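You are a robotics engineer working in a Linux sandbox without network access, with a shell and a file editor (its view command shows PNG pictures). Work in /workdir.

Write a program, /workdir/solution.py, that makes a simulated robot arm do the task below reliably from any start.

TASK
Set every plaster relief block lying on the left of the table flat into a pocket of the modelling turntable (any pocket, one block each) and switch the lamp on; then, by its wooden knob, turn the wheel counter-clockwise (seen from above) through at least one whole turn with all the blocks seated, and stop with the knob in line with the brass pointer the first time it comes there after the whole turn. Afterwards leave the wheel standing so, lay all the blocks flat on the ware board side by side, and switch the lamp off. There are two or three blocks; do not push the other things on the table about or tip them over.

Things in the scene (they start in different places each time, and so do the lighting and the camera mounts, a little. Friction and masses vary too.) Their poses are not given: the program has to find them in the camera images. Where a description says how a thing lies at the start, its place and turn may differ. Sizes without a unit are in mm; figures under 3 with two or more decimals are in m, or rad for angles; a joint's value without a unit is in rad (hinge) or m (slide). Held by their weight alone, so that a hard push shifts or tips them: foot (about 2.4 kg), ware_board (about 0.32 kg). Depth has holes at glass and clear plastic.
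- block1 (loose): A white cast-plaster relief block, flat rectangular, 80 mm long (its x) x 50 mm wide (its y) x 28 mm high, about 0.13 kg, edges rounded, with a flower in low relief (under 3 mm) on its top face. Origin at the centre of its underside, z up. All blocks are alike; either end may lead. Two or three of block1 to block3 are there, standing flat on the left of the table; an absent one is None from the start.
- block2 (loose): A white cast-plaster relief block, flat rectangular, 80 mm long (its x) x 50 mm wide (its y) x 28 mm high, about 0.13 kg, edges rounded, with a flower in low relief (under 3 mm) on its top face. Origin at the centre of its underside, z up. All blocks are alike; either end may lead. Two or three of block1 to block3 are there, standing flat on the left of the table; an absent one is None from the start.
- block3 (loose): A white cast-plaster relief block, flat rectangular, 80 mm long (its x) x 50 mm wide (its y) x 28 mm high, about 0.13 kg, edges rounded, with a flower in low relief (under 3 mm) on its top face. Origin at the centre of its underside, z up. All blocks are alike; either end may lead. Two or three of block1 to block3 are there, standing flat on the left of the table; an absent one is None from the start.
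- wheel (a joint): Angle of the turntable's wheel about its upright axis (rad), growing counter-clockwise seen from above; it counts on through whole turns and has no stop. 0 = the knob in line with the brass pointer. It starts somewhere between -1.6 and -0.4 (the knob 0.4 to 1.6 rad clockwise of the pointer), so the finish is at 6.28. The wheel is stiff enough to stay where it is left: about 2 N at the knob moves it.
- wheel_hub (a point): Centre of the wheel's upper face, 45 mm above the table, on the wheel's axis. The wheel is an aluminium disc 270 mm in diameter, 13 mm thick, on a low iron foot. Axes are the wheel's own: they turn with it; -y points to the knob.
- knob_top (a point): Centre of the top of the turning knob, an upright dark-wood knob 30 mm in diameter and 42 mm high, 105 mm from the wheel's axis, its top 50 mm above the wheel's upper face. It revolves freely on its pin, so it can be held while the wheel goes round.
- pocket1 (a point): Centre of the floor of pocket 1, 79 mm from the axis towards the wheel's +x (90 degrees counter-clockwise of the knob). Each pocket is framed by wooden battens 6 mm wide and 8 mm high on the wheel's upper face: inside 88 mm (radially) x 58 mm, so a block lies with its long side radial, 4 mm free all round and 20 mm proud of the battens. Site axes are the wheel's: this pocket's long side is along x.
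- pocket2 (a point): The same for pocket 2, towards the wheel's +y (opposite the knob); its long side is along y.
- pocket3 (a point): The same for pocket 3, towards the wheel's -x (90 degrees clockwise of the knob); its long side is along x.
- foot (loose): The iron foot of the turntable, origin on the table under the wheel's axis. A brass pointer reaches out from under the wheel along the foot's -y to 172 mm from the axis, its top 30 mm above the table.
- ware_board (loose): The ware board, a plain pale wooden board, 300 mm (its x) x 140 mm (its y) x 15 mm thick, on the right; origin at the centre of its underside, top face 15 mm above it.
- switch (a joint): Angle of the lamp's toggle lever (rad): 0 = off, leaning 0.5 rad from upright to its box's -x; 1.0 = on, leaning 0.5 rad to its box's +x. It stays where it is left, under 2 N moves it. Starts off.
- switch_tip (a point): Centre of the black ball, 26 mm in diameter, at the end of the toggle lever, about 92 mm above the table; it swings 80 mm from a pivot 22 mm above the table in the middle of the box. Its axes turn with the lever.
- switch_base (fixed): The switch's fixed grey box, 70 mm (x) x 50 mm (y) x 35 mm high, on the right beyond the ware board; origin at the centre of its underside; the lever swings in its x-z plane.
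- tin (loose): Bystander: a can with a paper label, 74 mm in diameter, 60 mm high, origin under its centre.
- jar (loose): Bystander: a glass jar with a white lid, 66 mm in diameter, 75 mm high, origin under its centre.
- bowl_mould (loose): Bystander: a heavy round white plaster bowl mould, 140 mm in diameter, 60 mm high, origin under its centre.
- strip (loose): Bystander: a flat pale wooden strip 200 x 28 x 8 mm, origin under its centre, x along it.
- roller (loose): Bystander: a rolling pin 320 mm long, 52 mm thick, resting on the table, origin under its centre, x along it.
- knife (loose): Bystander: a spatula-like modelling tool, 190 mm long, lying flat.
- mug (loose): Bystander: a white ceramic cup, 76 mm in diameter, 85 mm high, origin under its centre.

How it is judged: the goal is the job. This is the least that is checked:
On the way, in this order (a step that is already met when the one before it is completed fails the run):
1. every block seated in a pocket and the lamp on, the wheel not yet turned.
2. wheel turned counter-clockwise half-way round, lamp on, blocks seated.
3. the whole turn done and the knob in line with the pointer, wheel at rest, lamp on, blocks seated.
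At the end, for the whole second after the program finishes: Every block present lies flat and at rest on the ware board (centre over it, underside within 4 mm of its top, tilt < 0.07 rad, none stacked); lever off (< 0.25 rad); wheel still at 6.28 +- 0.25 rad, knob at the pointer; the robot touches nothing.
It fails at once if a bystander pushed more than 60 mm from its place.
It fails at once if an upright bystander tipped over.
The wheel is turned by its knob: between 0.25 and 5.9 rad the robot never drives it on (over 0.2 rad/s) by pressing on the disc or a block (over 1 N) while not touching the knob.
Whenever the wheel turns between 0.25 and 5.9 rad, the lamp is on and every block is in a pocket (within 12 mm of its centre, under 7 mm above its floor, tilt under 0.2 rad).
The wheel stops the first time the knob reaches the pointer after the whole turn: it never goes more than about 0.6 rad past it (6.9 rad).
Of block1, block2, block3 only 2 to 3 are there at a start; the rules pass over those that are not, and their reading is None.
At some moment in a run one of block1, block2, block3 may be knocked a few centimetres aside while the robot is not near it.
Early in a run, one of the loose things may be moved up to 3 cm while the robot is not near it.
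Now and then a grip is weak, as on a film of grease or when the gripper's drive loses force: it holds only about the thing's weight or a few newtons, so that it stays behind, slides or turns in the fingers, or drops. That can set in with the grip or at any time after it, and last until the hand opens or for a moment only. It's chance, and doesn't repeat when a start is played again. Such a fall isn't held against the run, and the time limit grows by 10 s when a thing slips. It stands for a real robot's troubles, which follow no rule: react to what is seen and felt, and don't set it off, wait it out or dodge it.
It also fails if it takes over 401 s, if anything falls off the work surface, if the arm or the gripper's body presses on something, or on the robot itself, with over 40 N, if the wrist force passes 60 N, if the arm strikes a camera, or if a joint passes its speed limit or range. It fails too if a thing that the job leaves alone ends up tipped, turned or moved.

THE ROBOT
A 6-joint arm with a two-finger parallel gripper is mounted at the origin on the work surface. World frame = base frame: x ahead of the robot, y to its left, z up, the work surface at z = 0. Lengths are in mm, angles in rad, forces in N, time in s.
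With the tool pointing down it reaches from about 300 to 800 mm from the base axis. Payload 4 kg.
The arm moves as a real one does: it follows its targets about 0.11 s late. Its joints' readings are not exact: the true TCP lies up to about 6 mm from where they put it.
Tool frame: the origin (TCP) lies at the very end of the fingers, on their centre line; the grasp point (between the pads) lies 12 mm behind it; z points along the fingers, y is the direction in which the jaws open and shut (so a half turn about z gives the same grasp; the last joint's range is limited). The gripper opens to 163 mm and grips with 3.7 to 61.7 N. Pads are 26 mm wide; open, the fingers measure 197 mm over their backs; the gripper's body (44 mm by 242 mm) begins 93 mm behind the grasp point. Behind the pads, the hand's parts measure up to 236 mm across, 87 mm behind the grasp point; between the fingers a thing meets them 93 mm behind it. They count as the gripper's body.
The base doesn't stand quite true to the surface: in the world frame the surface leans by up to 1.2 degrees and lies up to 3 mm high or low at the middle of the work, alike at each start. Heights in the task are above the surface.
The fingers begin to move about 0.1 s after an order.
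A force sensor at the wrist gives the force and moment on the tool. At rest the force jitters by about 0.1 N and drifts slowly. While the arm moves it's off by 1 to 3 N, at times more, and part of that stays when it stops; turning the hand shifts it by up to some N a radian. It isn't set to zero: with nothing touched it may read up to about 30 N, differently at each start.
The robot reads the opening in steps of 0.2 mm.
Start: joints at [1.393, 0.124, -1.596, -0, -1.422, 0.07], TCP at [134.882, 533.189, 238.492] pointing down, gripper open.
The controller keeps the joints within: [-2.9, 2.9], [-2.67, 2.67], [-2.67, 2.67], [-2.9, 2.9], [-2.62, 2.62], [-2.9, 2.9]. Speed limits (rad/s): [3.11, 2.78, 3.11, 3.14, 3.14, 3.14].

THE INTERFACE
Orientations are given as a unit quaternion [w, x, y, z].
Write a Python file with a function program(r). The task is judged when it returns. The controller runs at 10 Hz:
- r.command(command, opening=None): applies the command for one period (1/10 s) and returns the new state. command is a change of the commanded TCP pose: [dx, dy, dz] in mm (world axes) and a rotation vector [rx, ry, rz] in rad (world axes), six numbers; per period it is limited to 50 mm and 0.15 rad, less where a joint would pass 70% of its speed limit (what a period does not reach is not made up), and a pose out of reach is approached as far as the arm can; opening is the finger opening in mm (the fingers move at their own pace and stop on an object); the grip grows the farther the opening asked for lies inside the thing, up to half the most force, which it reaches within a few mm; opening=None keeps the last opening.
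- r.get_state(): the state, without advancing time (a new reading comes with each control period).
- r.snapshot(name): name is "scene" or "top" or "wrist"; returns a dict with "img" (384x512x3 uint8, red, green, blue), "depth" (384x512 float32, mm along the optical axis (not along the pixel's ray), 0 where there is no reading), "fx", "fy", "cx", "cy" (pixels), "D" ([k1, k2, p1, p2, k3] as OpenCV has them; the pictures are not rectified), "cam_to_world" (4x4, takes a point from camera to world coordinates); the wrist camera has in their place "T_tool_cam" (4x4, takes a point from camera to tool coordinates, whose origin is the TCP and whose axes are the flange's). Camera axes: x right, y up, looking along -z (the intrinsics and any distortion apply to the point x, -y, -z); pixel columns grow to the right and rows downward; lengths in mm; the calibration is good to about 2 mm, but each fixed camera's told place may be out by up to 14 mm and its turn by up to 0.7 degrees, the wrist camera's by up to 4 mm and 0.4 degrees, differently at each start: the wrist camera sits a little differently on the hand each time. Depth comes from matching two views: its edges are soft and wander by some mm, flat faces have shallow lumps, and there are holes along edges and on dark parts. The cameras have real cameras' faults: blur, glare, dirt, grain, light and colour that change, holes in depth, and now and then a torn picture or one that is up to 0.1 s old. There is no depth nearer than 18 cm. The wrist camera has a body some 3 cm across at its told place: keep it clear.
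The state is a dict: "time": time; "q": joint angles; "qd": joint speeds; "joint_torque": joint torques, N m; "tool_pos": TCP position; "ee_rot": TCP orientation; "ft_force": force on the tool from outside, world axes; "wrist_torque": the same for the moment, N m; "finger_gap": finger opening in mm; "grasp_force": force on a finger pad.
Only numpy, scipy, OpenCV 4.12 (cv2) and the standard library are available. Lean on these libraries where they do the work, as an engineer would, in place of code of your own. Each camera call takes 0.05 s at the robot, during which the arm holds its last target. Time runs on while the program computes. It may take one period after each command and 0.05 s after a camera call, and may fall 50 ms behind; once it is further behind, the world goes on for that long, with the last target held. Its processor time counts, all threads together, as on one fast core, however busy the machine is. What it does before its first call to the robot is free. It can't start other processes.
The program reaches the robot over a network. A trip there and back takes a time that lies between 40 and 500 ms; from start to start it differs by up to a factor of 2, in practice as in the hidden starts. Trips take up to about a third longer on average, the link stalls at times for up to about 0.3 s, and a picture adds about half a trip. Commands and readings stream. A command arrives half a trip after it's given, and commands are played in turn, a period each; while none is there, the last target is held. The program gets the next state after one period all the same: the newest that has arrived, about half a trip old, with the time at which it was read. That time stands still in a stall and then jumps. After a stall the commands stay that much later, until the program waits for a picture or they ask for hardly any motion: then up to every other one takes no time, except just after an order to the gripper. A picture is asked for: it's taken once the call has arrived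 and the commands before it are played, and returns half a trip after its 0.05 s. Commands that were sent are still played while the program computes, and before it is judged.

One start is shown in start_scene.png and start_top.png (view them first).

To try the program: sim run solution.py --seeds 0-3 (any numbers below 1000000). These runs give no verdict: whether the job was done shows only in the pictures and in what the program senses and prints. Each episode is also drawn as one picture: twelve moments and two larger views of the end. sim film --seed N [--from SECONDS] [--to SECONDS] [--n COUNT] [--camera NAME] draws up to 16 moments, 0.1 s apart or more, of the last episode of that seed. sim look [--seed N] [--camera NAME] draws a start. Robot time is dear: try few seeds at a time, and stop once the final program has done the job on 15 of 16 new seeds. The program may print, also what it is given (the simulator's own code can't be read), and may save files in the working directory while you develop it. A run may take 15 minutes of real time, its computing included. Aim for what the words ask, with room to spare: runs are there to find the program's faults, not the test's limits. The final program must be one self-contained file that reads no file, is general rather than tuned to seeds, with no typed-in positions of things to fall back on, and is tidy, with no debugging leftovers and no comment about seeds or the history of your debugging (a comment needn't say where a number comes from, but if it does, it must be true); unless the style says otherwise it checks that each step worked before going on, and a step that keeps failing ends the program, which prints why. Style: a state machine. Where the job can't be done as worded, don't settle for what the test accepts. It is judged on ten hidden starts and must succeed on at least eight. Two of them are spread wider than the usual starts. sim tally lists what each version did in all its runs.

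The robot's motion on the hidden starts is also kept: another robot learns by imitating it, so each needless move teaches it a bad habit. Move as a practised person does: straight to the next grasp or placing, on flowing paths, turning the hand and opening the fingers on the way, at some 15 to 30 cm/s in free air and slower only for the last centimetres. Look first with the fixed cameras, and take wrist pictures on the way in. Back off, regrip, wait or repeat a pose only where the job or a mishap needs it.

View /workdir/start_scene.png

View /workdir/start_top.png

```bash
cd /workdir; ls -la; sim --help; sim run --help; sim film --help; sim look --help; nproc; python3 -V; python3 -c "import matplotlib"
```

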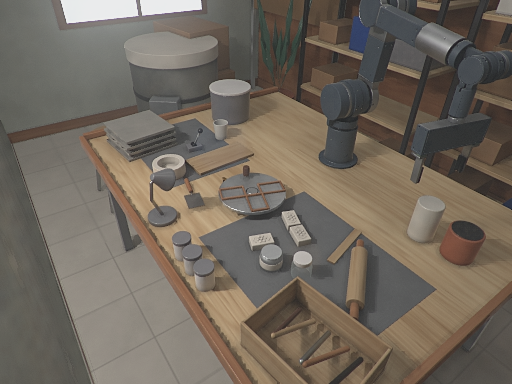

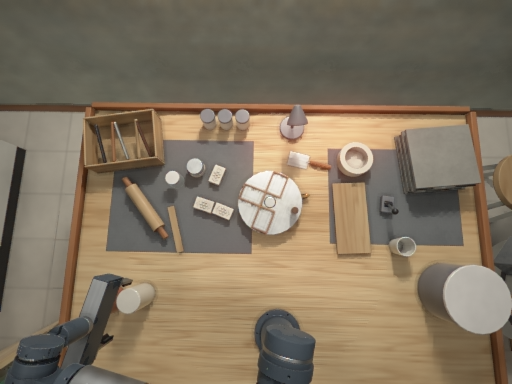

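```text
total 492
drwxr-xr-x  3 agent agent   4096 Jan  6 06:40 .
drwxr-xr-x 23 root  root    4096 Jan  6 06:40 ..
drwxr-xr-x  2 agent agent   4096 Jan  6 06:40 pics
-rw-r--r--  1 agent agent 280391 Jan  1  1970 start_scene.png
-rw-r--r--  1 agent agent 206851 Jan  1  1970 start_top.png
usage: sim [-h] {run,look,film,tally} ...

positional arguments:
  {run,look,film,tally}

options:
  -h, --help            show this help message and exit
usage: sim run [-h] [--seeds SEEDS] [--film] program

positional arguments:
  program

options:
  -h, --help     show this help message and exit
  --seeds SEEDS
  --film
usage: sim film [-h] [--seed SEED] [--from START] [--to STOP] [--n N]
                [--camera CAMERA]

options:
  -h, --help       show this help message and exit
  --seed SEED
  --from START
  --to STOP
  --n N
  --camera CAMERA
usage: sim look [-h] [--seed SEED] [--camera CAMERA]

options:
  -h, --help       show this help message and exit
  --seed SEED
  --camera CAMERA
4
Python 3.13.15
Traceback (most recent call last):
  File "<string>", line 1, in <module>
    import matplotlib
ModuleNotFoundError: No module named 'matplotlib'
```

```bash
cd /workdir; mkdir -p dev data; cat > dev/grab.py <<'E'
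import pickle, time, numpy as np
def program(r):
    s=r.get_state(); print(s)
    d={'s':s}
    for n in ('top','scene','wrist'):
        d[n]=r.snapshot(n); print(n,{k:v for k,v in d[n].items() if k not in('img','depth')}, r.get_state()['time'])
    d['top2']=r.snapshot('top'); d['scene2']=r.snapshot('scene')
    pickle.dump(d,open('data/g%d.pkl'%int(time.time()*10),'wb'))
E
time sim run dev/grab.py --seeds 0-1; ls data pics; for i in 2 3 4 5; do sim look --seed $i --camera top; done
```

```text
seed 0: ran (2.62 s)
  peaks (forces smoothed over 0.04 s; joint_speed as a share of its limit): {'wrist_N': 0.04, 'joint_speed': 0.0}
  printed:
    {'time': 0.0, 'q': array([ 1.39328885e+00,  1.24330983e-01, -1.59599860e+00,  5.02638055e-05,
           -1.42180504e+00,  7.02771931e-02]), 'qd': array([ 0.00187379, -0.00106974, -0.00313512, -0.00139578, -0.00370045,
           -0.00056021]), 'joint_torque': array([ 1.50404789e-01, -3.66981076e+01,  3.03595277e+01, -8.25774515e-01,
            5.05370192e-02,  3.37695720e-03]), 'tool_pos': array([134.85910129, 533.12261928, 238.203567  ]), 'ee_rot': array([ 1.62581928e-04,  7.89070354e-01,  6.14302778e-01, -2.18215275e-04]), 'ft_force': array([  6.67263742,  13.08176437, -21.92834598]), 'wrist_torque': array([ 0.33004907, -0.40924509, -0.14306301]), 'grasp_force': 0.0, 'finger_gap': 163.267}
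    top {'fx': 279.3706666666667, 'fy': 279.3706666666667, 'cx': 253.79866666666663, 'cy': 196.04399999999998, 'D': array([0., 0., 0., 0., 0.]), 'cam_to_world': array([[-1.30247054e-02,  9.83580990e-01, -1.79996650e-01,
             3.49621585e+02],
           [-9.99843946e-01, -1.06624279e-02,  1.40853256e-02,
             9.32554607e+01],
           [ 1.19348572e-02,  1.80152018e-01,  9.83566373e-01,
             1.20988669e+03],
           [ 0.00000000e+00,  0.00000000e+00,  0.00000000e+00,
             1.00000000e+00]])} 0.1917
    scene {'fx': 364.15999999999997, 'fy': 364.15999999999997, 'cx': 255.5, 'cy': 191.5, 'D': array([-0.,  0.,  0.,  0.,  0.]), 'cam_to_world': array([[-8.24567388e-01, -3.37004343e-01,  4.54441080e-01,
             1.16671507e+03],
           [ 5.65755461e-01, -4.95505329e-01,  6.59086662e-01,
             1.02114644e+03],
           [ 3.06290932e-03,  8.00563890e-01,  5.99239582e-01,
             9.17869527e+02],
           [ 0.00000000e+00,  0.00000000e+00,  0.00000000e+00,
             1.00000000e+00]])} 0.475
    wrist {'fx': 345.92, 'fy': 345.76, 'cx': 256.3, 'cy': 191.82, 'D': array([-0.028 ,  0.0185,  0.    ,  0.    ,  0.    ]), 'T_tool_cam': array([[ 1.36153429e-03,  9.72197200e-01,  2.34159668e-01,
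             6.86326107e+01],
           [ 9.99998917e-01, -1.45451844e-03,  2.24402165e-04,
             5.28141176e+00],
           [ 5.58752711e-04,  2.34159109e-01, -9.72198128e-01,
            -1.72240388e+02],
           [ 0.00000000e+00,  0.00000000e+00,  0.00000000e+00,
             1.00000000e+00]])} 0.7167
seed 1: ran (2.86 s)
  peaks (forces smoothed over 0.04 s; joint_speed as a share of its limit): {'wrist_N': 0.04, 'joint_speed': 0.0}
  printed:
    {'time': 0.0, 'q': array([ 1.39329947e+00,  1.24340716e-01, -1.59601342e+00,  3.96922645e-05,
           -1.42180204e+00,  7.03052849e-02]), 'qd': array([-6.79218681e-04,  7.29951666e-04, -2.59061064e-03, -1.29083245e-05,
            3.40377288e-03,  2.66110411e-03]), 'joint_torque': array([ 1.52237346e-01, -3.67091891e+01,  3.03637102e+01, -8.24519527e-01,
            5.98753209e-02,  7.86622024e-03]), 'tool_pos': array([134.85596412, 533.11784714, 238.19133192]), 'ee_rot': array([ 1.73672969e-04,  7.89075235e-01,  6.14296503e-01, -2.22733502e-04]), 'ft_force': array([  2.01908164, -12.28802213,  -5.64957749]), 'wrist_torque': array([-0.13560852,  0.04289736, -0.13274154]), 'grasp_force': 0.0, 'finger_gap': 163.267}
    top {'fx': 279.3706666666667, 'fy': 279.3706666666667, 'cx': 253.79866666666663, 'cy': 196.04399999999998, 'D': array([0., 0., 0., 0., 0.]), 'cam_to_world': array([[-1.95502483e-02,  9.81782306e-01, -1.89000769e-01,
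             3.22137980e+02],
           [-9.99808313e-01, -1.89972075e-02,  4.73743318e-03,
             1.07006443e+02],
           [ 1.06064124e-03,  1.89057158e-01,  9.81965512e-01,
             1.22428799e+03],
           [ 0.00000000e+00,  0.00000000e+00,  0.00000000e+00,
             1.00000000e+00]])} 0.2167
    scene {'fx': 364.15999999999997, 'fy': 364.15999999999997, 'cx': 255.5, 'cy': 191.5, 'D': array([-0.,  0.,  0.,  0.,  0.]), 'cam_to_world': array([[-8.17923501e-01, -3.44593051e-01,  4.60713334e-01,
             1.17323241e+03],
           [ 5.75313170e-01, -4.84334210e-01,  6.59116931e-01,
             1.00156927e+03],
           [-3.98788517e-03,  8.04161676e-01,  5.94397253e-01,
             8.72080403e+02],
           [ 0.00000000e+00,  0.00000000e+00,  0.00000000e+00,
             1.00000000e+00]])} 0.5417
    wrist {'fx': 345.92, 'fy': 345.76, 'cx': 256.3, 'cy': 191.82, 'D': array([-0.028 ,  0.0185,  0.    ,  0.    ,  0.    ]), 'T_tool_cam': array([[ 1.36153429e-03,  9.72197200e-01,  2.34159668e-01,
             6.86331770e+01],
           [ 9.99998917e-01, -1.45451844e-03,  2.24402165e-04,
             5.27501127e+00],
           [ 5.58752711e-04,  2.34159109e-01, -9.72198128e-01,
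            -1.72246782e+02],
           [ 0.00000000e+00,  0.00000000e+00,  0.00000000e+00,
             1.00000000e+00]])} 0.85
2 run
data:
g17992176728.pkl
g17992176738.pkl

pics:
picture: /workdir/pics/look_1.png
picture: /workdir/pics/look_2.png
picture: /workdir/pics/look_3.png
picture: /workdir/pics/look_4.png

real	0m12.881s
user	0m0.041s
sys	0m0.004s
```

```bash
cd /workdir; for i in 6 7 8 9 10 11 12 13; do sim look --seed $i --camera top; done; python3 -c "
import cv2,numpy as np,glob,pickle
ims=[cv2.imread('pics/look_%d.png'%i) for i in range(1,13)]
print(ims[0].shape)
ims=[cv2.resize(i[80:330,60:512],None,fx=1.45,fy=1.45,interpolation=cv2.INTER_CUBIC) for i in ims]
cv2.imwrite('dev/m.png',np.vstack([np.hstack(ims[i:i+3]) for i in range(0,12,3)]))
"
```

View /workdir/dev/m.png

```text
picture: /workdir/pics/look_5.png
picture: /workdir/pics/look_6.png
picture: /workdir/pics/look_7.png
picture: /workdir/pics/look_8.png
picture: /workdir/pics/look_9.png
picture: /workdir/pics/look_10.png
picture: /workdir/pics/look_11.png
picture: /workdir/pics/look_12.png
(384, 512, 3)
```

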